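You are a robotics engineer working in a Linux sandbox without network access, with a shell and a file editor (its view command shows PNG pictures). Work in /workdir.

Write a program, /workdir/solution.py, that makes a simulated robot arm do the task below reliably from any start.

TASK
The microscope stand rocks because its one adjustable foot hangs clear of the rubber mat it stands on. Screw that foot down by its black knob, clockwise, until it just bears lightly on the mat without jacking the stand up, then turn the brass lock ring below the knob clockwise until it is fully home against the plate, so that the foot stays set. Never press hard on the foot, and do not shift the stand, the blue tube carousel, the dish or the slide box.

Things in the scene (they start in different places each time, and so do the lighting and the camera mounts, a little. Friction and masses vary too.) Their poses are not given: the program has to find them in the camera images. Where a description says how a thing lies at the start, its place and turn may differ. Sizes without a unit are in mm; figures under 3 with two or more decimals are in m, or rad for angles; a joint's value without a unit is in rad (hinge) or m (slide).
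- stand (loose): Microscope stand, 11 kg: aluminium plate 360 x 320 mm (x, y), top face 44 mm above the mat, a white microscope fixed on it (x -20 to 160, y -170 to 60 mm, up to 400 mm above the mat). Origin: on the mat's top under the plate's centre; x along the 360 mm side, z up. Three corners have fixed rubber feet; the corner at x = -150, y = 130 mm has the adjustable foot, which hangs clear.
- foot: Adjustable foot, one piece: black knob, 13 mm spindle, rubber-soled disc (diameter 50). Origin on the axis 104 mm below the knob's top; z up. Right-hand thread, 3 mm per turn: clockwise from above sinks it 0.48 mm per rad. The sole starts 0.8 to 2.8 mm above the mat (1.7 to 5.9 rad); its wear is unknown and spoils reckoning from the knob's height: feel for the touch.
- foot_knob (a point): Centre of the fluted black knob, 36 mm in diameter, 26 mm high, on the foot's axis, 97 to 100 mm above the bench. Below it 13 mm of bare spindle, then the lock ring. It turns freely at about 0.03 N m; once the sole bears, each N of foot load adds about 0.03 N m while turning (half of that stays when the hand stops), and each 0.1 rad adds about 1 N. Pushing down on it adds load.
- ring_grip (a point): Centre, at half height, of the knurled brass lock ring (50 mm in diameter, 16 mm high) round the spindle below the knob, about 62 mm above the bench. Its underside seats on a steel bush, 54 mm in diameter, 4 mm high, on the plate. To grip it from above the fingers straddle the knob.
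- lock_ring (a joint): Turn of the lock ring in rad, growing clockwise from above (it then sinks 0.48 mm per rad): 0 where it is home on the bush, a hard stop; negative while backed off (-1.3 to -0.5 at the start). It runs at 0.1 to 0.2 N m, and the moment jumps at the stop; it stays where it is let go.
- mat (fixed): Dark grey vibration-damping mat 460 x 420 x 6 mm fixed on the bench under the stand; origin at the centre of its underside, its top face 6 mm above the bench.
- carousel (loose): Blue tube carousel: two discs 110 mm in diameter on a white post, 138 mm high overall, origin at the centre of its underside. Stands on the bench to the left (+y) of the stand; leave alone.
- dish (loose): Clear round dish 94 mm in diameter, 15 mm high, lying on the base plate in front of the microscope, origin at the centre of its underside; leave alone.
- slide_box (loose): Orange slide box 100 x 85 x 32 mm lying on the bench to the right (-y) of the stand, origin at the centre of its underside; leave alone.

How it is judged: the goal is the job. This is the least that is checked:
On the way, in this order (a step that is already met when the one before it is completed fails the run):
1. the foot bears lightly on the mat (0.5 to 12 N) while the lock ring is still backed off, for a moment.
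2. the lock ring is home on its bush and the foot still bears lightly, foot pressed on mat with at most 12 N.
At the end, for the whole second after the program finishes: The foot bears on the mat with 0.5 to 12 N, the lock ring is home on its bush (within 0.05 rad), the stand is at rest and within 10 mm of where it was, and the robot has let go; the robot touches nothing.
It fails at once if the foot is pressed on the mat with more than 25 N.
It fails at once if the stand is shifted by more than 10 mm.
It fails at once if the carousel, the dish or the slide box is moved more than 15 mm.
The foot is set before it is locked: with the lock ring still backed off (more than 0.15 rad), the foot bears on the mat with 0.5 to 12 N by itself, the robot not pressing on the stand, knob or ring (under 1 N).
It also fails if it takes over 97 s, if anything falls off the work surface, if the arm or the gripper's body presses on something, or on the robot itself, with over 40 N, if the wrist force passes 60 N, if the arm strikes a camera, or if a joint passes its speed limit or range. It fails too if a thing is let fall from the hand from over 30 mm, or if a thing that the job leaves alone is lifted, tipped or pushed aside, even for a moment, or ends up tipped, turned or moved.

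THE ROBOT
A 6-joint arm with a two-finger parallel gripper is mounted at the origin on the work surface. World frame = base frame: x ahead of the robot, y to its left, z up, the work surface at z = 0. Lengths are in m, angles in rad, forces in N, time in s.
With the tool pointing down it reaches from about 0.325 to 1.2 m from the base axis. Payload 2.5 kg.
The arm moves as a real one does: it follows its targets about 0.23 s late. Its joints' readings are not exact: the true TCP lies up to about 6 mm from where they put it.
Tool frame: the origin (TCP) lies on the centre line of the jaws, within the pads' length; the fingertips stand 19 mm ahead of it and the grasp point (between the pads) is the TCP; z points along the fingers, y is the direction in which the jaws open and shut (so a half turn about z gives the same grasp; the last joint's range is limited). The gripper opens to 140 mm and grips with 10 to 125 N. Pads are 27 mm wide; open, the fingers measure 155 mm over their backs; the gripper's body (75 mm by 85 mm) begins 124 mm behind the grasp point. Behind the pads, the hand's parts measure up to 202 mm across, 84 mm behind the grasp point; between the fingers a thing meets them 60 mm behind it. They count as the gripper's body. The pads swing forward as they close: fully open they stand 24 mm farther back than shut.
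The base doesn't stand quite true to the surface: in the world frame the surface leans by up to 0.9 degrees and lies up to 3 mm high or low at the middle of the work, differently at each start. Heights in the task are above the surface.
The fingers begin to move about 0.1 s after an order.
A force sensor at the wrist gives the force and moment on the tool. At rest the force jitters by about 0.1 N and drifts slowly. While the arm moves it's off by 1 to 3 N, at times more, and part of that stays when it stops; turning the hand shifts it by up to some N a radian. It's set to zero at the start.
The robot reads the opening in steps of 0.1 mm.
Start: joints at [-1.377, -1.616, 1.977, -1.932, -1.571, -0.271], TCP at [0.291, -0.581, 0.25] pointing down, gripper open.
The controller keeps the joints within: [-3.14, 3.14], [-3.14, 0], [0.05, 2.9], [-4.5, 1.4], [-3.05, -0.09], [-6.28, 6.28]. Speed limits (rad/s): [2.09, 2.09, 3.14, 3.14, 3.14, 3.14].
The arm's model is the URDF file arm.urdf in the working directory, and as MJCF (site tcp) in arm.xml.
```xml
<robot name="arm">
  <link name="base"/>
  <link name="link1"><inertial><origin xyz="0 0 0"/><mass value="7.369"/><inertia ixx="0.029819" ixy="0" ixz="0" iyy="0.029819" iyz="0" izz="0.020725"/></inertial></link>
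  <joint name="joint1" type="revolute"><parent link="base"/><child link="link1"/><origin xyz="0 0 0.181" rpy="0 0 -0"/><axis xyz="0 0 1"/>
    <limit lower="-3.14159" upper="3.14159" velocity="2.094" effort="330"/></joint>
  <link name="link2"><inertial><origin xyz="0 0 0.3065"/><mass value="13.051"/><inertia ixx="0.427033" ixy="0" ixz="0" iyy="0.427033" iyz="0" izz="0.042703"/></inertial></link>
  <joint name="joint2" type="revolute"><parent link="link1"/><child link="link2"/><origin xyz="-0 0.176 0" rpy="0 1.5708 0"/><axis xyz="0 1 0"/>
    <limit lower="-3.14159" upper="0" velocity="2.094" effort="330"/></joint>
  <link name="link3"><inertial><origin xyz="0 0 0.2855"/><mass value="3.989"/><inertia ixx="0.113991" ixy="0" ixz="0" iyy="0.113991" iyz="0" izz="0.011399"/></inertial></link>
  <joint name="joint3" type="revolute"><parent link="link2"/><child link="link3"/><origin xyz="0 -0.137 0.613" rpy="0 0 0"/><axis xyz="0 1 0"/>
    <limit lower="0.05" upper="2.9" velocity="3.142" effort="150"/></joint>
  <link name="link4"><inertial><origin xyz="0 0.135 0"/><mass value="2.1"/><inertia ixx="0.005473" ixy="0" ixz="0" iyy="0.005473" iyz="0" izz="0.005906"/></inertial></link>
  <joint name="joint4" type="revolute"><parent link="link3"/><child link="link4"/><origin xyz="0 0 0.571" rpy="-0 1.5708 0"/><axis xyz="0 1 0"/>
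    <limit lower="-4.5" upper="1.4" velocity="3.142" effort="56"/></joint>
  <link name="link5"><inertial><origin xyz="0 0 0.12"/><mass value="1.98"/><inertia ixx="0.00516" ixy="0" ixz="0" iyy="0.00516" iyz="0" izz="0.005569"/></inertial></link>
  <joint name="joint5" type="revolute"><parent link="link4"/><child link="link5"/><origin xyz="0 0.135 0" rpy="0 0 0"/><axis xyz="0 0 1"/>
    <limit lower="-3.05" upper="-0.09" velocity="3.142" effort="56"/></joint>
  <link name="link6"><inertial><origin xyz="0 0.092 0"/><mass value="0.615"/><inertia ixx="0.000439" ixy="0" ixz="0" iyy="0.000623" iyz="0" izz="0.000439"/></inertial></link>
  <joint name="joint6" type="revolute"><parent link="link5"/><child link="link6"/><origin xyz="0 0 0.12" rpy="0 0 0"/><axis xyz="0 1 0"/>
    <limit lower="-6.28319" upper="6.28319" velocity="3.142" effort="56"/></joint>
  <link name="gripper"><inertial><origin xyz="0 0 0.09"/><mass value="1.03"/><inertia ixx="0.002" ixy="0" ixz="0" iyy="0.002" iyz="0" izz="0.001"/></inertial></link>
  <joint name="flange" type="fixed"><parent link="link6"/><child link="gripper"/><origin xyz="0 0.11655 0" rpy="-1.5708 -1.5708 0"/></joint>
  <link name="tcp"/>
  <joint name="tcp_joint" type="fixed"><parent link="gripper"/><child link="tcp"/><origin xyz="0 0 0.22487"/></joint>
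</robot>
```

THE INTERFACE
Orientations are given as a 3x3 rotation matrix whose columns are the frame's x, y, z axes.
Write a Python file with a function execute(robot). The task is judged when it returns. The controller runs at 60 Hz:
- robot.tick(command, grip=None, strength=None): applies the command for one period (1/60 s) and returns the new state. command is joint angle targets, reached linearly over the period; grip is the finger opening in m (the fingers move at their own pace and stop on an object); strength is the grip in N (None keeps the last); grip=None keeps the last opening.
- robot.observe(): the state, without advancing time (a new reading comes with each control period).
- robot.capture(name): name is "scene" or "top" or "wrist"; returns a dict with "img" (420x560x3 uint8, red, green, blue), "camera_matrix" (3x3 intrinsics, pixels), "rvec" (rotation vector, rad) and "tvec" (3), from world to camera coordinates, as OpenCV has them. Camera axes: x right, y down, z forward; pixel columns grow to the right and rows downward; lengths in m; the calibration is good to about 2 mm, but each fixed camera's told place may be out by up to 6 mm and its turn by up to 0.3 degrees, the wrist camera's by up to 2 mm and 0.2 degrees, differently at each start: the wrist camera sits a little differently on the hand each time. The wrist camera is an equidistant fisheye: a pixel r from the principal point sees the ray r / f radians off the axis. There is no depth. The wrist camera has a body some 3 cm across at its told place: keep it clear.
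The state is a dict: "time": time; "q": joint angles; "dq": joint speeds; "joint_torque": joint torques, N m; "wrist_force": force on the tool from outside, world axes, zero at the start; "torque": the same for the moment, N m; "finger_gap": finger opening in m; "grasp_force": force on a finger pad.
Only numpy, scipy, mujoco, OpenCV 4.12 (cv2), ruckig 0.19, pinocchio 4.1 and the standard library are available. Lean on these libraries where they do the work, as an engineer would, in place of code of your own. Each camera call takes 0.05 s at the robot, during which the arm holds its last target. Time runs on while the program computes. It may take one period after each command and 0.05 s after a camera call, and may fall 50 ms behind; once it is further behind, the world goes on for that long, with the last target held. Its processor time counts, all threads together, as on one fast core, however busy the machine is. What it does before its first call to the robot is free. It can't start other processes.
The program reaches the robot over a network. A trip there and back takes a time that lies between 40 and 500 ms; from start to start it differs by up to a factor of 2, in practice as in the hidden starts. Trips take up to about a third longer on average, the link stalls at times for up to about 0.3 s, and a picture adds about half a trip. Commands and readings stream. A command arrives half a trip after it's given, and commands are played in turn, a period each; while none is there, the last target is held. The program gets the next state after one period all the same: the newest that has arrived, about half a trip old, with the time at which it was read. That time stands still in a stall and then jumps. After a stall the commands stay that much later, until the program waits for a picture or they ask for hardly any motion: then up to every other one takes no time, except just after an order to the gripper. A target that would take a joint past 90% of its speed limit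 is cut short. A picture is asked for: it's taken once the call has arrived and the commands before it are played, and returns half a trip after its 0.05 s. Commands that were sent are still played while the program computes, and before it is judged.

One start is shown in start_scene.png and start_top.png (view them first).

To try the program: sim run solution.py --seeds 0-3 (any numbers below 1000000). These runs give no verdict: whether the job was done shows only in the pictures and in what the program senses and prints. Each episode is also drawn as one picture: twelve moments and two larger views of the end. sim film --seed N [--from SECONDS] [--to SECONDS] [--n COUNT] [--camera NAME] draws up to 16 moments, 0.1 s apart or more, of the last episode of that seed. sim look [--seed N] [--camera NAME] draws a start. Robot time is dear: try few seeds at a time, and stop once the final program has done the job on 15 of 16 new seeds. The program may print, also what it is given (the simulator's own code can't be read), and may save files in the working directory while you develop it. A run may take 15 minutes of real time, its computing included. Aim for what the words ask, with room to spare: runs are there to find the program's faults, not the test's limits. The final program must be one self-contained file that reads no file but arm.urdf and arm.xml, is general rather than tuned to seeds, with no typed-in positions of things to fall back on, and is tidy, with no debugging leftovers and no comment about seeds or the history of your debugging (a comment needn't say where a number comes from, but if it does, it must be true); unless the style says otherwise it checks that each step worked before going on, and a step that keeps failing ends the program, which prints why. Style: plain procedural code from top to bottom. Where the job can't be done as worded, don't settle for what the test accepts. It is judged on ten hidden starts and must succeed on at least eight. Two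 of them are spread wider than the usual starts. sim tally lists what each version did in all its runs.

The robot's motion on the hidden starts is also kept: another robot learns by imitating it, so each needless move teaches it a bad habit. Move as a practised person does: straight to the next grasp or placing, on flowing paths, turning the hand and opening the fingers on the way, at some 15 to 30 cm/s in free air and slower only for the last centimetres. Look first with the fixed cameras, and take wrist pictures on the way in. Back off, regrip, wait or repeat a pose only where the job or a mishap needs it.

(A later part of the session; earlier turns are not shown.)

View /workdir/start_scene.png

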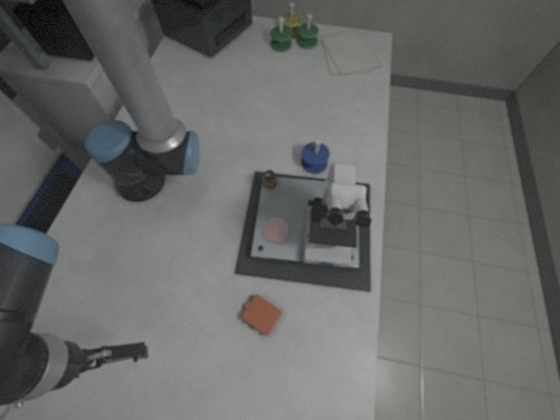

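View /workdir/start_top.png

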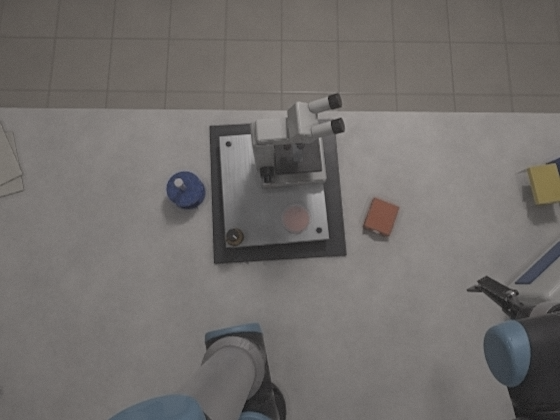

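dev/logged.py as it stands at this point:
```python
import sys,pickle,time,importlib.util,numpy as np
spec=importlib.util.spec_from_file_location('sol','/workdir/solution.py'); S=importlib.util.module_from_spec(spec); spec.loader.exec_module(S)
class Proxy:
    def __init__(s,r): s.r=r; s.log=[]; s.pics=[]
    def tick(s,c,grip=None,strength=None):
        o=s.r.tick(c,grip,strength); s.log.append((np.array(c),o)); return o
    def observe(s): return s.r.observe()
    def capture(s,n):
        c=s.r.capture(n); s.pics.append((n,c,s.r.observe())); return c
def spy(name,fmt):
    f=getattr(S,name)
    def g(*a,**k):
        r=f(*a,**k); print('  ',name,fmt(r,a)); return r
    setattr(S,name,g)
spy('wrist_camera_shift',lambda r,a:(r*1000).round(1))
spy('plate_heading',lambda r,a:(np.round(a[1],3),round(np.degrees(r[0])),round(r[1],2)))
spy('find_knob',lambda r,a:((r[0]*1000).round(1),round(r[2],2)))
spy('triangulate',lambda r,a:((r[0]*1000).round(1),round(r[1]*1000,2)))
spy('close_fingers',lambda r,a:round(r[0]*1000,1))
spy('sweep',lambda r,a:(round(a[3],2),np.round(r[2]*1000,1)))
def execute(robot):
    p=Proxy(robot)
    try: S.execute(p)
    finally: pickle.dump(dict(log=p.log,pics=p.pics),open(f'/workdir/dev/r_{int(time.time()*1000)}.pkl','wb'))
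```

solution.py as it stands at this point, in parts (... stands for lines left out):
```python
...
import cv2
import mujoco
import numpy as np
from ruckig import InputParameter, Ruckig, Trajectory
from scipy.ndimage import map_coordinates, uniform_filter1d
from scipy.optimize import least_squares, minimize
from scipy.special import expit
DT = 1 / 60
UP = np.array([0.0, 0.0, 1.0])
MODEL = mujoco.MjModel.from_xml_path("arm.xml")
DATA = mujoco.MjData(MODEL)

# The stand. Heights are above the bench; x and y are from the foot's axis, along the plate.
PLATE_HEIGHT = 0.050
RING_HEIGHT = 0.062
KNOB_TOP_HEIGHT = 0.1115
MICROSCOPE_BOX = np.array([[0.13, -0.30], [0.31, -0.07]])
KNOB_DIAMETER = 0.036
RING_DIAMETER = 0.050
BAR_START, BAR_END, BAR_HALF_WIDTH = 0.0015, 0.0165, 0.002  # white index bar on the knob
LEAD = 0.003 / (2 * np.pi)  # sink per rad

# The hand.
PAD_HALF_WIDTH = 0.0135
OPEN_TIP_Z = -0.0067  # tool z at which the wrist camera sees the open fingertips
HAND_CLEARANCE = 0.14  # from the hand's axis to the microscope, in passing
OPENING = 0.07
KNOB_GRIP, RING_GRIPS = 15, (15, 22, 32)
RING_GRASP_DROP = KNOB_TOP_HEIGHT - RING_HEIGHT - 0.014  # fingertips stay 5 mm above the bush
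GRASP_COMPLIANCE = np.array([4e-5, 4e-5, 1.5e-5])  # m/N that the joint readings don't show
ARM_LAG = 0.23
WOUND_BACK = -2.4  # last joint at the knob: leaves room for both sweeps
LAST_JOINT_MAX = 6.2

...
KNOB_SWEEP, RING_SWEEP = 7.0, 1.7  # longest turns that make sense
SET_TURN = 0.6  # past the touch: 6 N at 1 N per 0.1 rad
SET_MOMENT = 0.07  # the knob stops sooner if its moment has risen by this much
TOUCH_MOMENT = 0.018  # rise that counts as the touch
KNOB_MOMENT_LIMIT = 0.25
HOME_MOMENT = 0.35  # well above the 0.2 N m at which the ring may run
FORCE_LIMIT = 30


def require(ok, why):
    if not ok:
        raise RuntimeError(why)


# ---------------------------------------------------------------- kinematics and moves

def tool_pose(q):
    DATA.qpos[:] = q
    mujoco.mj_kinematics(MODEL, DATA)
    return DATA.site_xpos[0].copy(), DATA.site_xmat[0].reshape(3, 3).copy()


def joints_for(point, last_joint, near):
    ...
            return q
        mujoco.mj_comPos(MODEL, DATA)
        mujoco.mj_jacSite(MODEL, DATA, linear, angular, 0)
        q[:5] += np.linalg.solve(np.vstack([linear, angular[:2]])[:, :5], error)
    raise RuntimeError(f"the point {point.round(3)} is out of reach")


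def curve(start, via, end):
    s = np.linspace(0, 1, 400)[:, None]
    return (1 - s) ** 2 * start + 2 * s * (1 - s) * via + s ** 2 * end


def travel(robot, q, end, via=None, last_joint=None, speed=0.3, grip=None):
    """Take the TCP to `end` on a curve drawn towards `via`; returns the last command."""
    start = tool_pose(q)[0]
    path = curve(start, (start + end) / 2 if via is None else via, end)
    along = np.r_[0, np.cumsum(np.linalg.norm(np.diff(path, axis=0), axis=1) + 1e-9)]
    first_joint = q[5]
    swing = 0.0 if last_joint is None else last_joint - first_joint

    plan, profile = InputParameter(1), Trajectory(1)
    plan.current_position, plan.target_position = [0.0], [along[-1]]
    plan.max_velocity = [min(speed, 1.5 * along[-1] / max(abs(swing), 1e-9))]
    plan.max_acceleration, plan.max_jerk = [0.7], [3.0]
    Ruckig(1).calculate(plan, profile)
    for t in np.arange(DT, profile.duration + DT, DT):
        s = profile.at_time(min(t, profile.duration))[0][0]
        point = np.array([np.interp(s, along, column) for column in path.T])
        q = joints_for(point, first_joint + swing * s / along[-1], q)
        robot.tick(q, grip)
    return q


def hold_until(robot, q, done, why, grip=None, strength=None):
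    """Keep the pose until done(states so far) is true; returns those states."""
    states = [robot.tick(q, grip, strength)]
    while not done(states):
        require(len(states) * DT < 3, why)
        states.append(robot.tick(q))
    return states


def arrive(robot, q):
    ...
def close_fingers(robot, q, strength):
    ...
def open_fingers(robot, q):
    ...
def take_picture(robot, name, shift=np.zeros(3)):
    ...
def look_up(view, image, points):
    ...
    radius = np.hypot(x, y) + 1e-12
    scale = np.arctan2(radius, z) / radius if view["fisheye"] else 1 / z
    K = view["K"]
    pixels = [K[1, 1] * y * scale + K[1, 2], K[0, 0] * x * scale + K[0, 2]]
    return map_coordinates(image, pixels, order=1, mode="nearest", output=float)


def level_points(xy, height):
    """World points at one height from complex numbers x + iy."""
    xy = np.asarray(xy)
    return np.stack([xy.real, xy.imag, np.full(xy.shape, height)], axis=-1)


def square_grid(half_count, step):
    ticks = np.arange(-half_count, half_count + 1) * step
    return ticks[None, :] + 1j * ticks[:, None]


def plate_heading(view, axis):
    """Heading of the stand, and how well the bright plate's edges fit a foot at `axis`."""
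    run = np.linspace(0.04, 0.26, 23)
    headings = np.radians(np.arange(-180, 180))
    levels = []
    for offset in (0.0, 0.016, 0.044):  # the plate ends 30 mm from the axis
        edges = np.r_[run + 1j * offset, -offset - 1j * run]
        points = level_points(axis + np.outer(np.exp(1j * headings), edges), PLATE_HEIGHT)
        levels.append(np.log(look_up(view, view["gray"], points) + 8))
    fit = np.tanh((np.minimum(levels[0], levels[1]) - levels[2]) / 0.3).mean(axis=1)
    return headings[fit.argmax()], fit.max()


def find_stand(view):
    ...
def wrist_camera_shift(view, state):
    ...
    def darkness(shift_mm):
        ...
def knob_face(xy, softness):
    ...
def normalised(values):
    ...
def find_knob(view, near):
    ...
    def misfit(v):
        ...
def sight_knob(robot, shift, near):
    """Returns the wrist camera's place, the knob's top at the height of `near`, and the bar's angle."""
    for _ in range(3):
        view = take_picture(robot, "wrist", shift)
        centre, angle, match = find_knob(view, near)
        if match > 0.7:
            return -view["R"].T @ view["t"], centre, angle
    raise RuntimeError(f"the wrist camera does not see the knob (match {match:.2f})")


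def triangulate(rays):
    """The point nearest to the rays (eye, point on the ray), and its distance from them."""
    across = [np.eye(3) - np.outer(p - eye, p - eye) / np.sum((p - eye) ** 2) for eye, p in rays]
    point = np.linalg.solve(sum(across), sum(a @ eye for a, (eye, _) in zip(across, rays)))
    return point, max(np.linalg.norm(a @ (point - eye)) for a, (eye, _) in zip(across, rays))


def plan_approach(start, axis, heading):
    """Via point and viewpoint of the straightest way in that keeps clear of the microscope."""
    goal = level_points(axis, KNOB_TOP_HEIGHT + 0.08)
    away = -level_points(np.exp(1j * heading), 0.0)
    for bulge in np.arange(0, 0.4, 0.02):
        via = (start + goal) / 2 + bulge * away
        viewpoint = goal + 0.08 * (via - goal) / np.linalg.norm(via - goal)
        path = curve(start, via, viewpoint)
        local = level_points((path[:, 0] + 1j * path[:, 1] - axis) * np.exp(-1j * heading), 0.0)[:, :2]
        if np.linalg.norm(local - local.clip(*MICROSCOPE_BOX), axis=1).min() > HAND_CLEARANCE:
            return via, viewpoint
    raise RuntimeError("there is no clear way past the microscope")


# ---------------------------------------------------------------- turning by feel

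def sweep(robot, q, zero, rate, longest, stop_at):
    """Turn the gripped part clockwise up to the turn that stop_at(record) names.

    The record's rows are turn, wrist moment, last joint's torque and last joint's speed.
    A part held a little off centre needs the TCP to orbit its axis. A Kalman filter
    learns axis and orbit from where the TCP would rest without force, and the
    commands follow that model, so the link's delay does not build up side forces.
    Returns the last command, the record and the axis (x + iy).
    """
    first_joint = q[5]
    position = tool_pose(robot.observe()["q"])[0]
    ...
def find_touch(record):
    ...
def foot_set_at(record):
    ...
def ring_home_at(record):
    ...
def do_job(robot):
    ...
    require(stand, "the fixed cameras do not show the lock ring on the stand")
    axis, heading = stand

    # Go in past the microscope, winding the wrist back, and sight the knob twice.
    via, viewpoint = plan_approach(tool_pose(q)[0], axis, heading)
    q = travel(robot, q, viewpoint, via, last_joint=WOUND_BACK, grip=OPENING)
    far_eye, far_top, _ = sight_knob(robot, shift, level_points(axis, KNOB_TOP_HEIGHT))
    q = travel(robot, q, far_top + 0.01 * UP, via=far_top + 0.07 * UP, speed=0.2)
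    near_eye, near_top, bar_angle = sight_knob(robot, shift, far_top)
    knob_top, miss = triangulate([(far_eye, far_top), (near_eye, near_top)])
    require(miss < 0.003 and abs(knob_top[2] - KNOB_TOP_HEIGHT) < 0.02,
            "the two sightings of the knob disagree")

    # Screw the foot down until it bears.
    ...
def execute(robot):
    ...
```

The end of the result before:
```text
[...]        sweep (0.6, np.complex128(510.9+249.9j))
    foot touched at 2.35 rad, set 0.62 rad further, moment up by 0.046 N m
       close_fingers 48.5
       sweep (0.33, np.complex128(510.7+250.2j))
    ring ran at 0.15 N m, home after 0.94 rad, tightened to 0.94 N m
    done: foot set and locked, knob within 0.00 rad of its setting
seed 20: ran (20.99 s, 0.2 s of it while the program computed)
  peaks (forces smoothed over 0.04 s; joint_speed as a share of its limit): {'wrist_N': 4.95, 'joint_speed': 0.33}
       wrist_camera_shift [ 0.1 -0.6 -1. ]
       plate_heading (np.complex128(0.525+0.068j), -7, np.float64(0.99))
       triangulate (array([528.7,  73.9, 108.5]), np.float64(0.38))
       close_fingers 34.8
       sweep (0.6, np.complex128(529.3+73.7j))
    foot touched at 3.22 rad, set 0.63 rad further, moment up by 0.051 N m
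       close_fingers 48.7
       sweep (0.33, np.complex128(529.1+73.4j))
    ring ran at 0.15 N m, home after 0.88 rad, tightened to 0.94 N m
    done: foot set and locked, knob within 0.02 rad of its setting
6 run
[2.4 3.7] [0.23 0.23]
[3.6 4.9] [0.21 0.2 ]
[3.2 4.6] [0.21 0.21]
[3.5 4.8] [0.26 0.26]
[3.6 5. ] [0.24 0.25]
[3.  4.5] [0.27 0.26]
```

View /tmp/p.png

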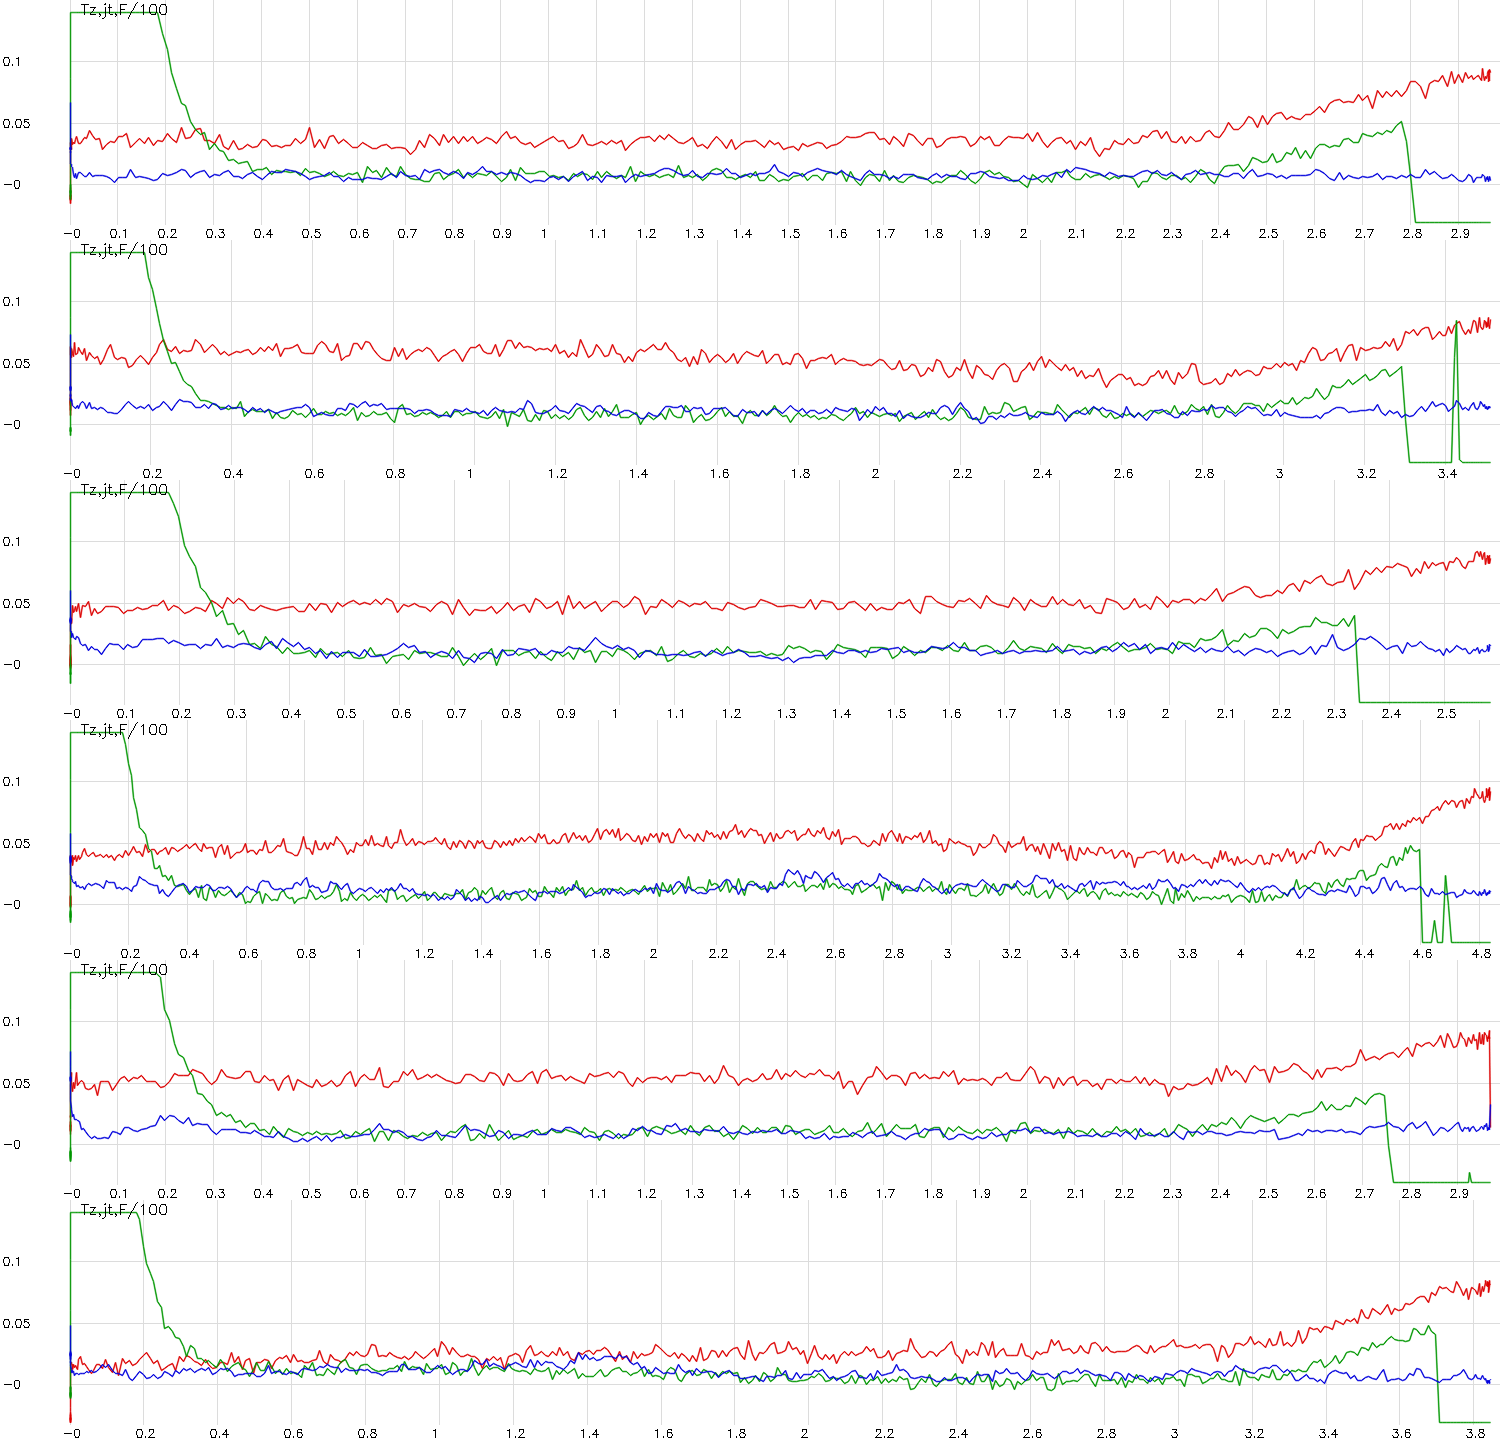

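```bash
cd /workdir; for s in $(seq 100 159); do p=$(sim look --seed $s --camera top | awk '{print $2}'); mv $p dev/looks/top_$s.png; done; cat > dev/off.py <<'E'
import sys,glob,pickle,cv2,numpy as np; sys.path.insert(0,'.')
import solution as S
class R:
    def __init__(s,c): s.c=c
    def capture(s,n): return s.c
o=pickle.load(open(sorted(glob.glob('dev/grab_*.pkl'))[0],'rb')); res=[]
for f in sorted(glob.glob('dev/looks/top_*')):
    c=dict(o['top']); c['img']=cv2.imread(f)[...,::-1].copy(); v=S.take_picture(R(c),'top'); r=S.find_stand(v)
    if r is None: print('FAIL',f); continue
    res.append([r[0].real,r[0].imag,np.degrees(r[1]),S.plate_heading(v,r[0])[1]])
res=np.array(res); print(len(res),res.min(0).round(2),res.max(0).round(2))
for f in sorted(glob.glob('dev/p[123]_*')):
    d=pickle.load(open(f,'rb')); print([np.round(S.find_stand(S.take_picture(R(d[n]),n)) or 0,3) for n in ('top','scene')])
q0=o['s']['q']; start=S.tool_pose(q0)[0]
class T:
    def __init__(s): s.q=[]
    def tick(s,q,g=None): s.q.append(q)
for yaw in (-55,-40,0,40):
  for x,y in ((.33,-.15),(.33,.3),(.45,-.15),(.45,.05),(.45,.3),(.68,-.1),(.68,.35)):
    try:
        via,vp=S.plan_approach(start,x+1j*y,np.radians(yaw)); t=T(); S.travel(t,q0,vp,via,-2.4); Q=np.array(t.q); P=np.array([S.tool_pose(q)[0] for q in Q])
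        print(yaw,x,y,'rmin',np.hypot(*P[:,:2].T).min().round(3),'q3',Q[:,2].max().round(2),'dq',(np.abs(np.diff(Q,axis=0)).max()*60).round(2),'T',round(len(Q)/60,1))
    except RuntimeError as e: print(yaw,x,y,e)
for f in sorted(glob.glob('dev/r_*')):
    L=pickle.load(open(f,'rb'))['log']; rec=np.array([[r['q'][5]+2.4,r['torque'][2],r['joint_torque'][5],r['dq'][5]] for _,r in L if abs(r['finger_gap']-.035)<.003 and r['grasp_force']>5])
    k=S.find_touch(rec)[0]; S.TOUCH_MOMENT=0; worst=0
    for i in range(5,len(rec)):
        if rec[i-1,0]>k: break
        t=S.find_touch(rec[:i])
        if t: worst=max(worst,t[1]*(rec[i-1,0]-t[0]))
    S.TOUCH_MOMENT=.018; print(round(k,2),'worst false rise',round(worst,4))
E
python dev/off.py
cat > dev/slow.py <<'E'
import sys; sys.path.insert(0,'/workdir/dev')
import logged, numpy as np, collections
S=logged.S
class Link:
    def __init__(s,r,n):
        s.r=r; s.n=n; s.c=collections.deque(); s.o=collections.deque([r.observe()]); s.last=np.array(r.observe()['q']); s.stall=0; s.rng=np.random.default_rng(int(r.observe()['joint_torque'][0]*1e6)%1000); s.seen=r.observe(); s.i=0
    def step(s,play):
        a=s.c.popleft() if play else (s.last,None,None); s.last=a[0]; s.o.append(s.r.tick(*a))
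        while len(s.o)>s.n+1: s.o.popleft()
    def tick(s,c,grip=None,strength=None):
        s.c.append((np.array(c),grip,strength)); s.i+=1
        if s.stall==0 and s.rng.random()<1/110: s.stall=18
        if s.stall:
            s.stall-=1; s.step(len(s.c)>s.n+18); return s.seen
        s.step(len(s.c)>s.n); s.seen=s.o[0]; return s.seen
    def observe(s): return s.seen
    def capture(s,name):
        for _ in range(max(s.n,len(s.c))): s.step(len(s.c)>0)
        c=s.r.capture(name)
        for _ in range(3*s.n): s.step(False)
        s.seen=s.o[0]; return c
def execute(robot):
    n=12 if robot.observe()['joint_torque'][0]>0 else 0
    print('extra half trip ticks',n); l=Link(robot,n); logged.execute(l)
    while l.c: l.step(True)
E
sim run dev/slow.py --seeds 0,1,8 | grep -v "drawn\|printed\|find_knob"
```

```text
76 [  0.38  -0.08 -40.     0.94] [ 0.6   0.28 30.    1.  ]
[array([0.486+0.128j, 0.279+0.j   ]), array([0.492+0.128j, 0.192+0.j   ])]
[array([ 0.513+0.023j, -0.646+0.j   ]), array([ 0.513+0.026j, -0.663+0.j   ])]
[array([0.459-0.016j, 0.175+0.j   ]), array([0.465-0.019j, 0.244+0.j   ])]
[array([0.459-0.016j, 0.175+0.j   ]), array([0.465-0.019j, 0.244+0.j   ])]
[array([ 0.426+0.173j, -0.227+0.j   ]), array([ 0.426+0.176j, -0.175+0.j   ])]
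-55 0.33 -0.15 there is no clear way past the microscope
-55 0.33 0.3 there is no clear way past the microscope
-55 0.45 -0.15 there is no clear way past the microscope
-55 0.45 0.05 there is no clear way past the microscope
-55 0.45 0.3 there is no clear way past the microscope
-55 0.68 -0.1 rmin 0.486 q3 2.26 dq 1.08 T 2.6
-55 0.68 0.35 there is no clear way past the microscope
-40 0.33 -0.15 there is no clear way past the microscope
-40 0.33 0.3 there is no clear way past the microscope
-40 0.45 -0.15 there is no clear way past the microscope
-40 0.45 0.05 rmin 0.246 q3 2.5 dq 1.51 T 3.0
-40 0.45 0.3 rmin 0.209 q3 2.5 dq 1.91 T 3.7
-40 0.68 -0.1 rmin 0.558 q3 2.16 dq 1.17 T 2.5
-40 0.68 0.35 rmin 0.384 q3 2.37 dq 0.83 T 3.9
0 0.33 -0.15 rmin 0.389 q3 2.4 dq 1.5 T 2.0
0 0.33 0.3 rmin 0.296 q3 2.47 dq 1.12 T 3.4
0 0.45 -0.15 rmin 0.479 q3 2.3 dq 1.5 T 2.0
0 0.45 0.05 rmin 0.424 q3 2.36 dq 1.11 T 2.6
0 0.45 0.3 rmin 0.39 q3 2.38 dq 0.81 T 3.4
0 0.68 -0.1 rmin 0.592 q3 2.11 dq 1.18 T 2.5
0 0.68 0.35 rmin 0.493 q3 2.25 dq 0.69 T 3.8
40 0.33 -0.15 rmin 0.396 q3 2.4 dq 1.5 T 2.0
40 0.33 0.3 rmin 0.317 q3 2.46 dq 1.03 T 3.4
40 0.45 -0.15 rmin 0.479 q3 2.3 dq 1.5 T 2.0
40 0.45 0.05 rmin 0.424 q3 2.36 dq 1.11 T 2.6
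40 0.45 0.3 rmin 0.39 q3 2.38 dq 0.81 T 3.4
40 0.68 -0.1 rmin 0.592 q3 2.11 dq 1.18 T 2.5
40 0.68 0.35 rmin 0.493 q3 2.25 dq 0.69 T 3.8
2.33 worst false rise 0
2.85 worst false rise 0.0102
1.97 worst false rise 0.0066
4.22 worst false rise 0.0077
2.34 worst false rise 0.0074
3.21 worst false rise 0.008
seed 0: ran (27.1 s)
  peaks (forces smoothed over 0.04 s; joint_speed as a share of its limit): {'wrist_N': 5.31, 'joint_speed': 0.33}
    extra half trip ticks 0
       wrist_camera_shift [ 0.5  0.3 -0.3]
       plate_heading (np.complex128(0.474+0.116j), 19, np.float64(0.98))
       triangulate (array([467.7, 116.3, 114.6]), np.float64(0.45))
       close_fingers 34.8
       sweep (0.6, np.complex128(468.3+116.4j))
    foot touched at 5.18 rad, set 0.80 rad further, moment up by 0.060 N m
       close_fingers 48.7
       sweep (0.33, np.complex128(468+116.7j))
    ring ran at 0.16 N m, home after 0.78 rad, tightened to 0.93 N m
    done: foot set and locked, knob within 0.00 rad of its setting
seed 1: ran (44.94 s, 0.07 s of it while the program computed)
  peaks (forces smoothed over 0.04 s; joint_speed as a share of its limit): {'wrist_N': 12.0, 'joint_speed': 0.42}
    extra half trip ticks 12
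       wrist_camera_shift [-1.3  0.1 -0.2]
       plate_heading (np.complex128(0.378+0.218j), 23, np.float64(0.98))
       triangulate (array([382.7, 212. , 112. ]), np.float64(0.34))
       close_fingers 34.8
       sweep (0.29, np.complex128(383.2+211.9j))
    foot touched at 4.16 rad, set 0.67 rad further, moment up by 0.050 N m
       close_fingers 48.7
       sweep (0.16, np.complex128(382.4+211.8j))
    ring ran at 0.14 N m, home after 0.93 rad, tightened to 0.96 N m
    done: foot set and locked, knob within 0.01 rad of its setting
seed 8: ran (46.16 s, 0.08 s of it while the program computed)
  peaks (forces smoothed over 0.04 s; joint_speed as a share of its limit): {'wrist_N': 7.36, 'joint_speed': 0.37}
    extra half trip ticks 12
       wrist_camera_shift [-0.5 -0.1 -0.4]
       plate_heading (np.complex128(0.429+0.149j), 3, np.float64(0.99))
       triangulate (array([429.8, 155. , 110.3]), np.float64(0.23))
       close_fingers 34.8
       sweep (0.3, np.complex128(430.3+154.5j))
    foot touched at 4.52 rad, set 0.61 rad further, moment up by 0.050 N m
       close_fingers 48.7
       sweep (0.17, np.complex128(429.8+154.4j))
    ring ran at 0.14 N m, home after 1.02 rad, tightened to 0.84 N m
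    done: foot set and locked, knob within 0.01 rad of its setting
3 run
```

```bash
cd /workdir; python - <<'E'
s=open('solution.py').read()
def rep(a,b):
    global s
    assert s.count(a)==1,a
    s=s.replace(a,b)
a=s.index("def plan_approach"); b=s.index("# ---------------------------------------------------------------- turning by feel")
s=s[:a]+s[b:]
rep('''def hold_until(''','''def plan_approach(start, axis, heading):
    """Via point and viewpoint of the shortest way in that clears the microscope and the base."""
    middle = (start[0] + 1j * start[1] + axis) / 2
    view_height = KNOB_TOP_HEIGHT + 0.08
    spots = middle + square_grid(9, 0.04).ravel()
    viewpoints = level_points(axis + 0.08 * np.exp(1j * np.angle(spots - axis)), view_height)
    for via_height in np.arange((start[2] + view_height) / 2, 1.0, 0.15):
        vias = level_points(spots, via_height)
        paths = curve(start, vias[:, None], viewpoints[:, None], 50)
        xy = paths[..., 0] + 1j * paths[..., 1]
        local = level_points((xy - axis) * np.exp(-1j * heading), 0.0)[..., :2]
        beside = np.linalg.norm(local - local.clip(*MICROSCOPE_BOX), axis=-1) > HAND_CLEARANCE
        above = paths[..., 2] > MICROSCOPE_HEIGHT + 0.05
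        clear = ((beside | above) & (np.abs(xy) > INNER_REACH)).all(axis=1)
        if clear.any():
            lengths = np.linalg.norm(np.diff(paths, axis=1), axis=-1).sum(axis=1)
            best = np.where(clear, lengths + 0.02 * np.abs(spots - middle), np.inf).argmin()
            return vias[best], viewpoints[best]
    raise RuntimeError("there is no clear way past the microscope")


def hold_until(''')
rep('''def curve(start, via, end):
    s = np.linspace(0, 1, 400)[:, None]''','''def curve(start, via, end, count=400):
    s = np.linspace(0, 1, count)[:, None]''')
rep("KNOB_DIAMETER = 0.036\n","MICROSCOPE_HEIGHT = 0.406\nKNOB_DIAMETER = 0.036\n")
rep("OPENING = 0.07\n","INNER_REACH = 0.325\nOPENING = 0.07\n")
rep("    return headings[fit.argmax()], fit.max()","    return np.angle(np.exp(1j * headings[fit > fit.max() - 0.08]).sum()), fit.max()")
a=s.index("def level_points"); b=s.index("def plate_heading"); blk=s[a:b]; s=s[:a]+s[b:]
rep("# ---------------------------------------------------------------- kinematics and moves\n",blk+"# ---------------------------------------------------------------- kinematics and moves\n")
rep("# The hand.\n","# The hand and arm.\n")
open('solution.py','w').write(s)
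t=open('dev/off.py').read(); t=t[:t.index("for f in sorted(glob.glob('dev/r_*'))")].replace("'T',round(len(Q)/60,1))","'T',round(len(Q)/60,1),'zmax',P[:,2].max().round(2))").replace("(-55,-40,0,40)","(-55,-40,-25,0,40)").replace("((.33,-.15),(.33,.3),(.45,-.15),(.45,.05),(.45,.3),(.68,-.1),(.68,.35))","((.33,-.15),(.33,.3),(.45,-.15),(.45,.05),(.51,.02),(.45,.3),(.68,.35))")
t+='''
print([round(S.plan_approach(start,r[0]+1j*r[1],np.radians(r[2]))[0][2],2) for r in res]); print(res[np.argsort(res[:,2])[:8]].round(2))
'''
open('dev/off.py','w').write(t)
E
python dev/off.py
```

```text
76 [  0.38  -0.08 -41.5    0.94] [ 0.6   0.28 32.    1.  ]
[array([0.486+0.128j, 0.236+0.j   ]), array([0.492+0.128j, 0.192+0.j   ])]
[array([ 0.513+0.023j, -0.672+0.j   ]), array([ 0.513+0.026j, -0.681+0.j   ])]
[array([0.459-0.016j, 0.218+0.j   ]), array([0.465-0.019j, 0.227+0.j   ])]
[array([0.459-0.016j, 0.218+0.j   ]), array([0.465-0.019j, 0.227+0.j   ])]
[array([ 0.426+0.173j, -0.201+0.j   ]), array([ 0.426+0.176j, -0.192+0.j   ])]
-55 0.33 -0.15 there is no clear way past the microscope
-55 0.33 0.3 rmin 0.49 q3 2.29 dq 0.62 T 4.6 zmax 0.52
-55 0.45 -0.15 there is no clear way past the microscope
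-55 0.45 0.05 there is no clear way past the microscope
-55 0.51 0.02 rmin 0.338 q3 2.36 dq 0.7 T 4.1 zmax 0.6
-55 0.45 0.3 there is no clear way past the microscope
-55 0.68 0.35 rmin 0.357 q3 2.02 dq 0.9 T 4.8 zmax 0.52
-40 0.33 -0.15 there is no clear way past the microscope
-40 0.33 0.3 there is no clear way past the microscope
-40 0.45 -0.15 there is no clear way past the microscope
-40 0.45 0.05 rmin 0.325 q3 2.42 dq 0.64 T 4.1 zmax 0.6
-40 0.51 0.02 rmin 0.365 q3 2.42 dq 1.03 T 2.8 zmax 0.25
-40 0.45 0.3 there is no clear way past the microscope
-40 0.68 0.35 rmin 0.385 q3 2.37 dq 0.83 T 3.9 zmax 0.25
-25 0.33 -0.15 there is no clear way past the microscope
-25 0.33 0.3 there is no clear way past the microscope
-25 0.45 -0.15 rmin 0.453 q3 2.34 dq 1.5 T 2.0 zmax 0.25
-25 0.45 0.05 rmin 0.363 q3 2.43 dq 1.08 T 2.6 zmax 0.25
-25 0.51 0.02 rmin 0.436 q3 2.34 dq 1.12 T 2.6 zmax 0.25
-25 0.45 0.3 rmin 0.334 q3 2.33 dq 0.96 T 4.4 zmax 0.52
-25 0.68 0.35 rmin 0.462 q3 2.28 dq 0.68 T 3.8 zmax 0.25
0 0.33 -0.15 rmin 0.393 q3 2.42 dq 1.5 T 2.0 zmax 0.25
0 0.33 0.3 there is no clear way past the microscope
0 0.45 -0.15 rmin 0.479 q3 2.31 dq 1.5 T 2.0 zmax 0.25
0 0.45 0.05 rmin 0.424 q3 2.37 dq 1.11 T 2.6 zmax 0.25
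0 0.51 0.02 rmin 0.472 q3 2.3 dq 1.14 T 2.5 zmax 0.25
0 0.45 0.3 rmin 0.39 q3 2.39 dq 0.81 T 3.4 zmax 0.25
0 0.68 0.35 rmin 0.493 q3 2.25 dq 0.69 T 3.8 zmax 0.25
40 0.33 -0.15 rmin 0.396 q3 2.41 dq 1.5 T 2.0 zmax 0.25
40 0.33 0.3 rmin 0.337 q3 2.45 dq 0.95 T 3.4 zmax 0.25
40 0.45 -0.15 rmin 0.479 q3 2.31 dq 1.5 T 2.0 zmax 0.25
40 0.45 0.05 rmin 0.424 q3 2.37 dq 1.11 T 2.6 zmax 0.25
40 0.51 0.02 rmin 0.472 q3 2.3 dq 1.14 T 2.5 zmax 0.25
40 0.45 0.3 rmin 0.39 q3 2.39 dq 0.81 T 3.4 zmax 0.25
40 0.68 0.35 rmin 0.493 q3 2.25 dq 0.69 T 3.8 zmax 0.25
[np.float64(0.22), np.float64(0.22), np.float64(0.22), np.float64(0.22), np.float64(0.22), np.float64(0.22), np.float64(0.22), np.float64(0.22), np.float64(0.22), np.float64(0.22), np.float64(0.22), np.float64(0.22), np.float64(0.22), np.float64(0.22), np.float64(0.22), np.float64(0.22), np.float64(0.22), np.float64(0.22), np.float64(0.22), np.float64(0.22), np.float64(0.22), np.float64(0.22), np.float64(0.22), np.float64(0.22), np.float64(0.22), np.float64(0.22), np.float64(0.22), np.float64(0.22), np.float64(0.22), np.float64(0.22), np.float64(0.22), np.float64(0.22), np.float64(0.22), np.float64(0.22), np.float64(0.22), np.float64(0.22), np.float64(0.22), np.float64(0.22), np.float64(0.22), np.float64(0.22), np.float64(0.22), np.float64(0.22), np.float64(0.22), np.float64(0.22), np.float64(0.22), np.float64(0.22), np.float64(0.22), np.float64(0.22), np.float64(0.22), np.float64(0.22), np.float64(0.22), np.float64(0.22), np.float64(0.22), np.float64(0.22), np.float64(0.22), np.float64(0.22), np.float64(0.22), np.float64(0.22), np.float64(0.22), np.float64(0.22), np.float64(0.22), np.float64(0.22), np.float64(0.22), np.float64(0.22), np.float64(0.22), np.float64(0.22), np.float64(0.22), np.float64(0.22), np.float64(0.22), np.float64(0.22), np.float64(0.22), np.float64(0.22), np.float64(0.22), np.float64(0.22), np.float64(0.22), np.float64(0.22)]
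[[ 5.10e-01  4.00e-02 -4.15e+01  9.80e-01]
 [ 5.70e-01  1.90e-01 -3.65e+01  9.90e-01]
 [ 5.20e-01 -1.00e-02 -3.40e+01  9.80e-01]
 [ 5.30e-01  6.00e-02 -2.65e+01  9.40e-01]
 [ 5.50e-01  1.30e-01 -2.45e+01  9.90e-01]
 [ 5.30e-01  1.30e-01 -2.45e+01  1.00e+00]
 [ 5.50e-01  1.80e-01 -2.40e+01  1.00e+00]
 [ 4.80e-01  9.00e-02 -2.40e+01  1.00e+00]]
```

```bash
cd /workdir; python - <<'E'
s=open('solution.py').read()
def rep(a,b):
    global s
    assert s.count(a)==1,a
    s=s.replace(a,b)
a=s.index("def curve("); b=s.index("def travel(")
s=s[:a]+'''def curve(controls, count):
    """Points along the Bezier curve with these control points."""
    s = np.linspace(0, 1, count)[:, None]
    while len(controls) > 1:
        controls = [a + s * (b - a) for a, b in zip(controls, controls[1:])]
    return controls[0]


'''+s[b:]
rep('''def travel(robot, q, end, via=None, last_joint=None, speed=0.3, grip=None):
    """Take the TCP to `end` on a curve drawn towards `via`; returns the last command."""
    start = tool_pose(q)[0]
    path = curve(start, (start + end) / 2 if via is None else via, end)
''','''def travel(robot, q, end, via=(), last_joint=None, speed=0.3, grip=None):
    """Take the TCP to `end` on a curve drawn towards the `via` points; returns the last command."""
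    path = curve([tool_pose(q)[0], *via, end], 400)
''')
rep("via=far_top + 0.07 * UP","via=[far_top + 0.07 * UP]")
a=s.index("def plan_approach"); b=s.index("def hold_until")
s=s[:a]+'''def plan_approach(start, axis, heading):
    """Via points and viewpoint of the shortest way in that clears the microscope and the base."""
    middle = (start[0] + 1j * start[1] + axis) / 2
    spots = middle + square_grid(9, 0.04).reshape(-1, 1)
    viewpoints = level_points(axis + 0.08 * np.exp(1j * np.angle(spots - axis)), KNOB_TOP_HEIGHT + 0.08)
    around = [level_points(spots, (start[2] + KNOB_TOP_HEIGHT + 0.08) / 2)]
    over = [[level_points(spots, start[2] + rise), viewpoints + rise * UP, viewpoints + rise * UP]
            for rise in (0.3, 0.4, 0.5)]
    for vias in [around, *over]:
        paths = curve([start, *vias, viewpoints], 50)
        xy = paths[..., 0] + 1j * paths[..., 1]
        local = level_points((xy - axis) * np.exp(-1j * heading), 0.0)[..., :2]
        beside = np.linalg.norm(local - local.clip(*MICROSCOPE_BOX), axis=-1) > HAND_CLEARANCE
        above = paths[..., 2] > MICROSCOPE_HEIGHT + 0.05
        clear = ((beside | above) & (np.abs(xy) > INNER_REACH)).all(axis=1)
        if clear.any():
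            lengths = np.linalg.norm(np.diff(paths, axis=1), axis=-1).sum(axis=1)
            best = np.where(clear, lengths + 0.02 * np.abs(spots[:, 0] - middle), np.inf).argmin()
            return [via[best, 0] for via in vias], viewpoints[best, 0]
    raise RuntimeError("there is no clear way past the microscope")


'''+s[b:]
open('solution.py','w').write(s)
E
cat > dev/off2.py <<'E'
import sys,numpy as np; sys.path.insert(0,'.')
import solution as S
q0=np.array([-1.377,-1.616,1.977,-1.932,-1.571,-0.271]); start=S.tool_pose(q0)[0]
class T:
    def __init__(s): s.q=[]
    def tick(s,q,g=None): s.q.append(q)
for yaw in (-50,-40,-25,0,40):
  row=[]
  for cx in (.5,.55,.6,.75):
   for cy in (-.25,0,.2):
    k=cx+1j*cy+(-.15+.13j)*np.exp(1j*np.radians(yaw))
    try:
        via,vp=S.plan_approach(start,k,np.radians(yaw)); t=T(); S.travel(t,q0,vp,via,-2.4); Q=np.array(t.q); P=np.array([S.tool_pose(q)[0] for q in Q])
        row.append(f"z{P[:,2].max():.2f}/{np.abs(np.diff(Q,axis=0)).max()*60:.1f}")
    except RuntimeError as e: row.append(f'NONE r{abs(k):.2f}')
  print(yaw,row)
E
python dev/off2.py
```

```text
-50 ['z0.25/1.0', 'z0.65/0.9', 'NONE r0.64', 'z0.25/1.1', 'z0.56/0.8', 'z0.56/0.9', 'z0.25/1.1', 'z0.25/1.0', 'z0.56/0.8', 'z0.25/1.0', 'z0.25/0.7', 'z0.25/0.8']
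-40 ['z0.25/1.1', 'z0.56/1.0', 'NONE r0.61', 'z0.25/1.2', 'z0.56/0.9', 'z0.56/0.9', 'z0.25/1.2', 'z0.25/0.9', 'z0.47/1.0', 'z0.25/1.1', 'z0.25/0.8', 'z0.25/0.8']
-25 ['z0.25/1.3', 'z0.56/1.0', 'NONE r0.57', 'z0.25/1.3', 'z0.25/1.0', 'z0.56/0.9', 'z0.25/1.3', 'z0.25/0.9', 'z0.25/1.0', 'z0.25/1.1', 'z0.25/0.8', 'z0.25/0.7']
0 ['z0.25/1.5', 'z0.25/1.0', 'NONE r0.48', 'z0.25/1.5', 'z0.25/1.0', 'z0.25/0.9', 'z0.25/1.5', 'z0.25/1.0', 'z0.25/0.8', 'z0.25/1.3', 'z0.25/0.9', 'z0.25/0.7']
40 ['z0.25/1.5', 'z0.25/1.2', 'z0.25/0.9', 'z0.25/1.5', 'z0.25/1.2', 'z0.25/1.0', 'z0.25/1.5', 'z0.25/1.2', 'z0.25/0.9', 'z0.25/1.5', 'z0.25/1.1', 'z0.25/0.9']
```

```bash
cd /workdir; python - <<'E'
s=open('solution.py').read()
a=s.index("    viewpoints = level_points(axis + 0.08"); b=s.index("        xy = paths[..., 0]")
s=s[:a]+'''    view_height = KNOB_TOP_HEIGHT + 0.08
    on_the_way = level_points(axis + 0.08 * np.exp(1j * np.angle(spots - axis)), view_height)
    in_front = level_points(np.full(spots.shape, axis - (0.04 + 0.07j) * np.exp(1j * heading)), view_height)
    around = [level_points(spots, (start[2] + view_height) / 2), on_the_way]
    over = [[level_points(spots, start[2] + rise), in_front + rise * UP, in_front + rise * UP, in_front]
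            for rise in (0.3, 0.4, 0.5)]
    for *vias, viewpoints in [around, *over]:
        paths = curve([start, *vias, viewpoints], 50)
'''+s[b:]
open('solution.py','w').write(s)
E
python dev/off2.py; cat solution.py | sed -n 1,140p
```

```text
-50 ['z0.25/1.0', 'z0.56/0.8', 'z0.56/0.8', 'z0.25/1.1', 'z0.47/1.0', 'z0.56/0.8', 'z0.25/1.1', 'z0.25/1.0', 'z0.47/0.9', 'z0.25/1.0', 'z0.25/0.7', 'z0.25/0.8']
-40 ['z0.25/1.1', 'z0.56/0.8', 'z0.56/0.9', 'z0.25/1.2', 'z0.47/0.9', 'z0.47/0.9', 'z0.25/1.2', 'z0.25/0.9', 'z0.47/0.8', 'z0.25/1.1', 'z0.25/0.8', 'z0.25/0.8']
-25 ['z0.25/1.3', 'z0.47/1.0', 'z0.47/1.0', 'z0.25/1.3', 'z0.25/1.0', 'z0.47/0.9', 'z0.25/1.3', 'z0.25/0.9', 'z0.25/1.0', 'z0.25/1.1', 'z0.25/0.8', 'z0.25/0.7']
0 ['z0.25/1.5', 'z0.25/1.0', 'z0.47/1.0', 'z0.25/1.5', 'z0.25/1.0', 'z0.25/0.9', 'z0.25/1.5', 'z0.25/1.0', 'z0.25/0.8', 'z0.25/1.3', 'z0.25/0.9', 'z0.25/0.7']
40 ['z0.25/1.5', 'z0.25/1.2', 'z0.25/0.9', 'z0.25/1.5', 'z0.25/1.2', 'z0.25/1.0', 'z0.25/1.5', 'z0.25/1.2', 'z0.25/0.9', 'z0.25/1.5', 'z0.25/1.1', 'z0.25/0.9']
"""Screw the microscope stand's adjustable foot down until it bears, then lock it.

The brass ring is found with a fixed camera and the knob is triangulated from two
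wrist pictures on the way in. Knob and ring are each turned in one sweep of the
last joint, while the hand gives way to them so that it exerts only a moment.
"""
import cv2
import mujoco
import numpy as np
from ruckig import InputParameter, Ruckig, Trajectory
from scipy.ndimage import map_coordinates, uniform_filter1d
from scipy.optimize import least_squares, minimize
from scipy.special import expit

DT = 1 / 60
UP = np.array([0.0, 0.0, 1.0])
MODEL = mujoco.MjModel.from_xml_path("arm.xml")
DATA = mujoco.MjData(MODEL)

# The stand. Heights are above the bench; x and y are from the foot's axis, along the plate.
PLATE_HEIGHT = 0.050
RING_HEIGHT = 0.062
KNOB_TOP_HEIGHT = 0.1115
MICROSCOPE_BOX = np.array([[0.13, -0.30], [0.31, -0.07]])
MICROSCOPE_HEIGHT = 0.406
KNOB_DIAMETER = 0.036
RING_DIAMETER = 0.050
BAR_START, BAR_END, BAR_HALF_WIDTH = 0.0015, 0.0165, 0.002  # white index bar on the knob
LEAD = 0.003 / (2 * np.pi)  # sink per rad

# The hand and arm.
PAD_HALF_WIDTH = 0.0135
OPEN_TIP_Z = -0.0067  # tool z at which the wrist camera sees the open fingertips
HAND_CLEARANCE = 0.14  # from the hand's axis to the microscope, in passing
INNER_REACH = 0.325
OPENING = 0.07
KNOB_GRIP, RING_GRIPS = 15, (15, 22, 32)
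RING_GRASP_DROP = KNOB_TOP_HEIGHT - RING_HEIGHT - 0.014  # fingertips stay 5 mm above the bush
GRASP_COMPLIANCE = np.array([4e-5, 4e-5, 1.5e-5])  # m/N that the joint readings don't show
ARM_LAG = 0.23
WOUND_BACK = -2.4  # last joint at the knob: leaves room for both sweeps
LAST_JOINT_MAX = 6.2

# The sweeps.
KNOB_SWEEP, RING_SWEEP = 7.0, 1.7  # longest turns that make sense
SET_TURN = 0.6  # past the touch: 6 N at 1 N per 0.1 rad
SET_MOMENT = 0.07  # the knob stops sooner if its moment has risen by this much
TOUCH_MOMENT = 0.018  # rise that counts as the touch
KNOB_MOMENT_LIMIT = 0.25
HOME_MOMENT = 0.35  # well above the 0.2 N m at which the ring may run
FORCE_LIMIT = 30


def require(ok, why):
    if not ok:
        raise RuntimeError(why)


def level_points(xy, height):
    """World points at one height from complex numbers x + iy."""
    xy = np.asarray(xy)
    return np.stack([xy.real, xy.imag, np.full(xy.shape, height)], axis=-1)


def square_grid(half_count, step):
    ticks = np.arange(-half_count, half_count + 1) * step
    return ticks[None, :] + 1j * ticks[:, None]


# ---------------------------------------------------------------- kinematics and moves

def tool_pose(q):
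    DATA.qpos[:] = q
    mujoco.mj_kinematics(MODEL, DATA)
    return DATA.site_xpos[0].copy(), DATA.site_xmat[0].reshape(3, 3).copy()


def joints_for(point, last_joint, near):
    """Joint angles close to `near` that put the TCP at `point`, pointing down."""
    q = np.r_[near[:5], last_joint]
    linear, angular = np.zeros((3, 6)), np.zeros((3, 6))
    for _ in range(30):
        position, rotation = tool_pose(q)
        error = np.r_[point - position, np.cross(rotation[:, 2], -UP)[:2]]
        if np.abs(error).max() < 1e-7:
            return q
        mujoco.mj_comPos(MODEL, DATA)
        mujoco.mj_jacSite(MODEL, DATA, linear, angular, 0)
        q[:5] += np.linalg.solve(np.vstack([linear, angular[:2]])[:, :5], error)
    raise RuntimeError(f"the point {point.round(3)} is out of reach")


def curve(controls, count):
    """Points along the Bezier curve with these control points."""
    s = np.linspace(0, 1, count)[:, None]
    while len(controls) > 1:
        controls = [a + s * (b - a) for a, b in zip(controls, controls[1:])]
    return controls[0]


def travel(robot, q, end, via=(), last_joint=None, speed=0.3, grip=None):
    """Take the TCP to `end` on a curve drawn towards the `via` points; returns the last command."""
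    path = curve([tool_pose(q)[0], *via, end], 400)
    along = np.r_[0, np.cumsum(np.linalg.norm(np.diff(path, axis=0), axis=1) + 1e-9)]
    first_joint = q[5]
    swing = 0.0 if last_joint is None else last_joint - first_joint

    plan, profile = InputParameter(1), Trajectory(1)
    plan.current_position, plan.target_position = [0.0], [along[-1]]
    plan.max_velocity = [min(speed, 1.5 * along[-1] / max(abs(swing), 1e-9))]
    plan.max_acceleration, plan.max_jerk = [0.7], [3.0]
    Ruckig(1).calculate(plan, profile)
    for t in np.arange(DT, profile.duration + DT, DT):
        s = profile.at_time(min(t, profile.duration))[0][0]
        point = np.array([np.interp(s, along, column) for column in path.T])
        q = joints_for(point, first_joint + swing * s / along[-1], q)
        robot.tick(q, grip)
    return q


def plan_approach(start, axis, heading):
    """Via points and viewpoint of the shortest way in that clears the microscope and the base."""
    middle = (start[0] + 1j * start[1] + axis) / 2
    spots = middle + square_grid(9, 0.04).reshape(-1, 1)
    view_height = KNOB_TOP_HEIGHT + 0.08
    on_the_way = level_points(axis + 0.08 * np.exp(1j * np.angle(spots - axis)), view_height)
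    in_front = level_points(np.full(spots.shape, axis - (0.04 + 0.07j) * np.exp(1j * heading)), view_height)
    around = [level_points(spots, (start[2] + view_height) / 2), on_the_way]
    over = [[level_points(spots, start[2] + rise), in_front + rise * UP, in_front + rise * UP, in_front]
            for rise in (0.3, 0.4, 0.5)]
    for *vias, viewpoints in [around, *over]:
        paths = curve([start, *vias, viewpoints], 50)
        xy = paths[..., 0] + 1j * paths[..., 1]
        local = level_points((xy - axis) * np.exp(-1j * heading), 0.0)[..., :2]
        beside = np.linalg.norm(local - local.clip(*MICROSCOPE_BOX), axis=-1) > HAND_CLEARANCE
        above = paths[..., 2] > MICROSCOPE_HEIGHT + 0.05
        clear = ((beside | above) & (np.abs(xy) > INNER_REACH)).all(axis=1)
        if clear.any():
            lengths = np.linalg.norm(np.diff(paths, axis=1), axis=-1).sum(axis=1)
            best = np.where(clear, lengths + 0.02 * np.abs(spots[:, 0] - middle), np.inf).argmin()
```

```bash
cd /workdir; python - <<'E'
s=open('solution.py').read()
s=s.replace("if match > 0.7:","if match > 0.6:")
s=s.replace('''    in_front = level_points(np.full(spots.shape, axis - (0.04 + 0.07j) * np.exp(1j * heading)), view_height)
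''','''    in_front = np.full(spots.shape, axis - (0.04 + 0.07j) * np.exp(1j * heading))
    in_front = level_points(in_front, view_height)
''')
open('solution.py','w').write(s)
E
cat > dev/over.py <<'E'
import sys; sys.path.insert(0,'/workdir/dev')
import logged
logged.S.INNER_REACH=.43
execute=logged.execute
E
sim run dev/over.py --seeds 2
```

```text
seed 2: ran (21.93 s, 0.18 s of it while the program computed)
  peaks (forces smoothed over 0.04 s; joint_speed as a share of its limit): {'wrist_N': 11.37, 'joint_speed': 0.29}
  printed:
       wrist_camera_shift [0.6 0.3 0.5]
       plate_heading (np.complex128(0.513+0.023j), -39, np.float64(0.98))
       find_knob (array([509. ,  21.9, 111.5]), np.float64(0.99))
       find_knob (array([509.3,  21.7, 111.5]), np.float64(0.99))
       triangulate (array([509.2,  21.7, 111.1]), np.float64(0.17))
       close_fingers 34.8
       sweep (0.6, np.complex128(509.5+21.2j))
    foot touched at 3.71 rad, set 0.61 rad further, moment up by 0.052 N m
       close_fingers 48.7
       sweep (0.33, np.complex128(509.4+21.5j))
    ring ran at 0.15 N m, home after 0.61 rad, tightened to 0.86 N m
       find_knob (array([509.3,  20.9, 109.1]), np.float64(0.97))
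    done: foot set and locked, knob within 0.00 rad of its setting
seed 2 drawn, picture: /workdir/pics/film_23_2.png
1 run
```

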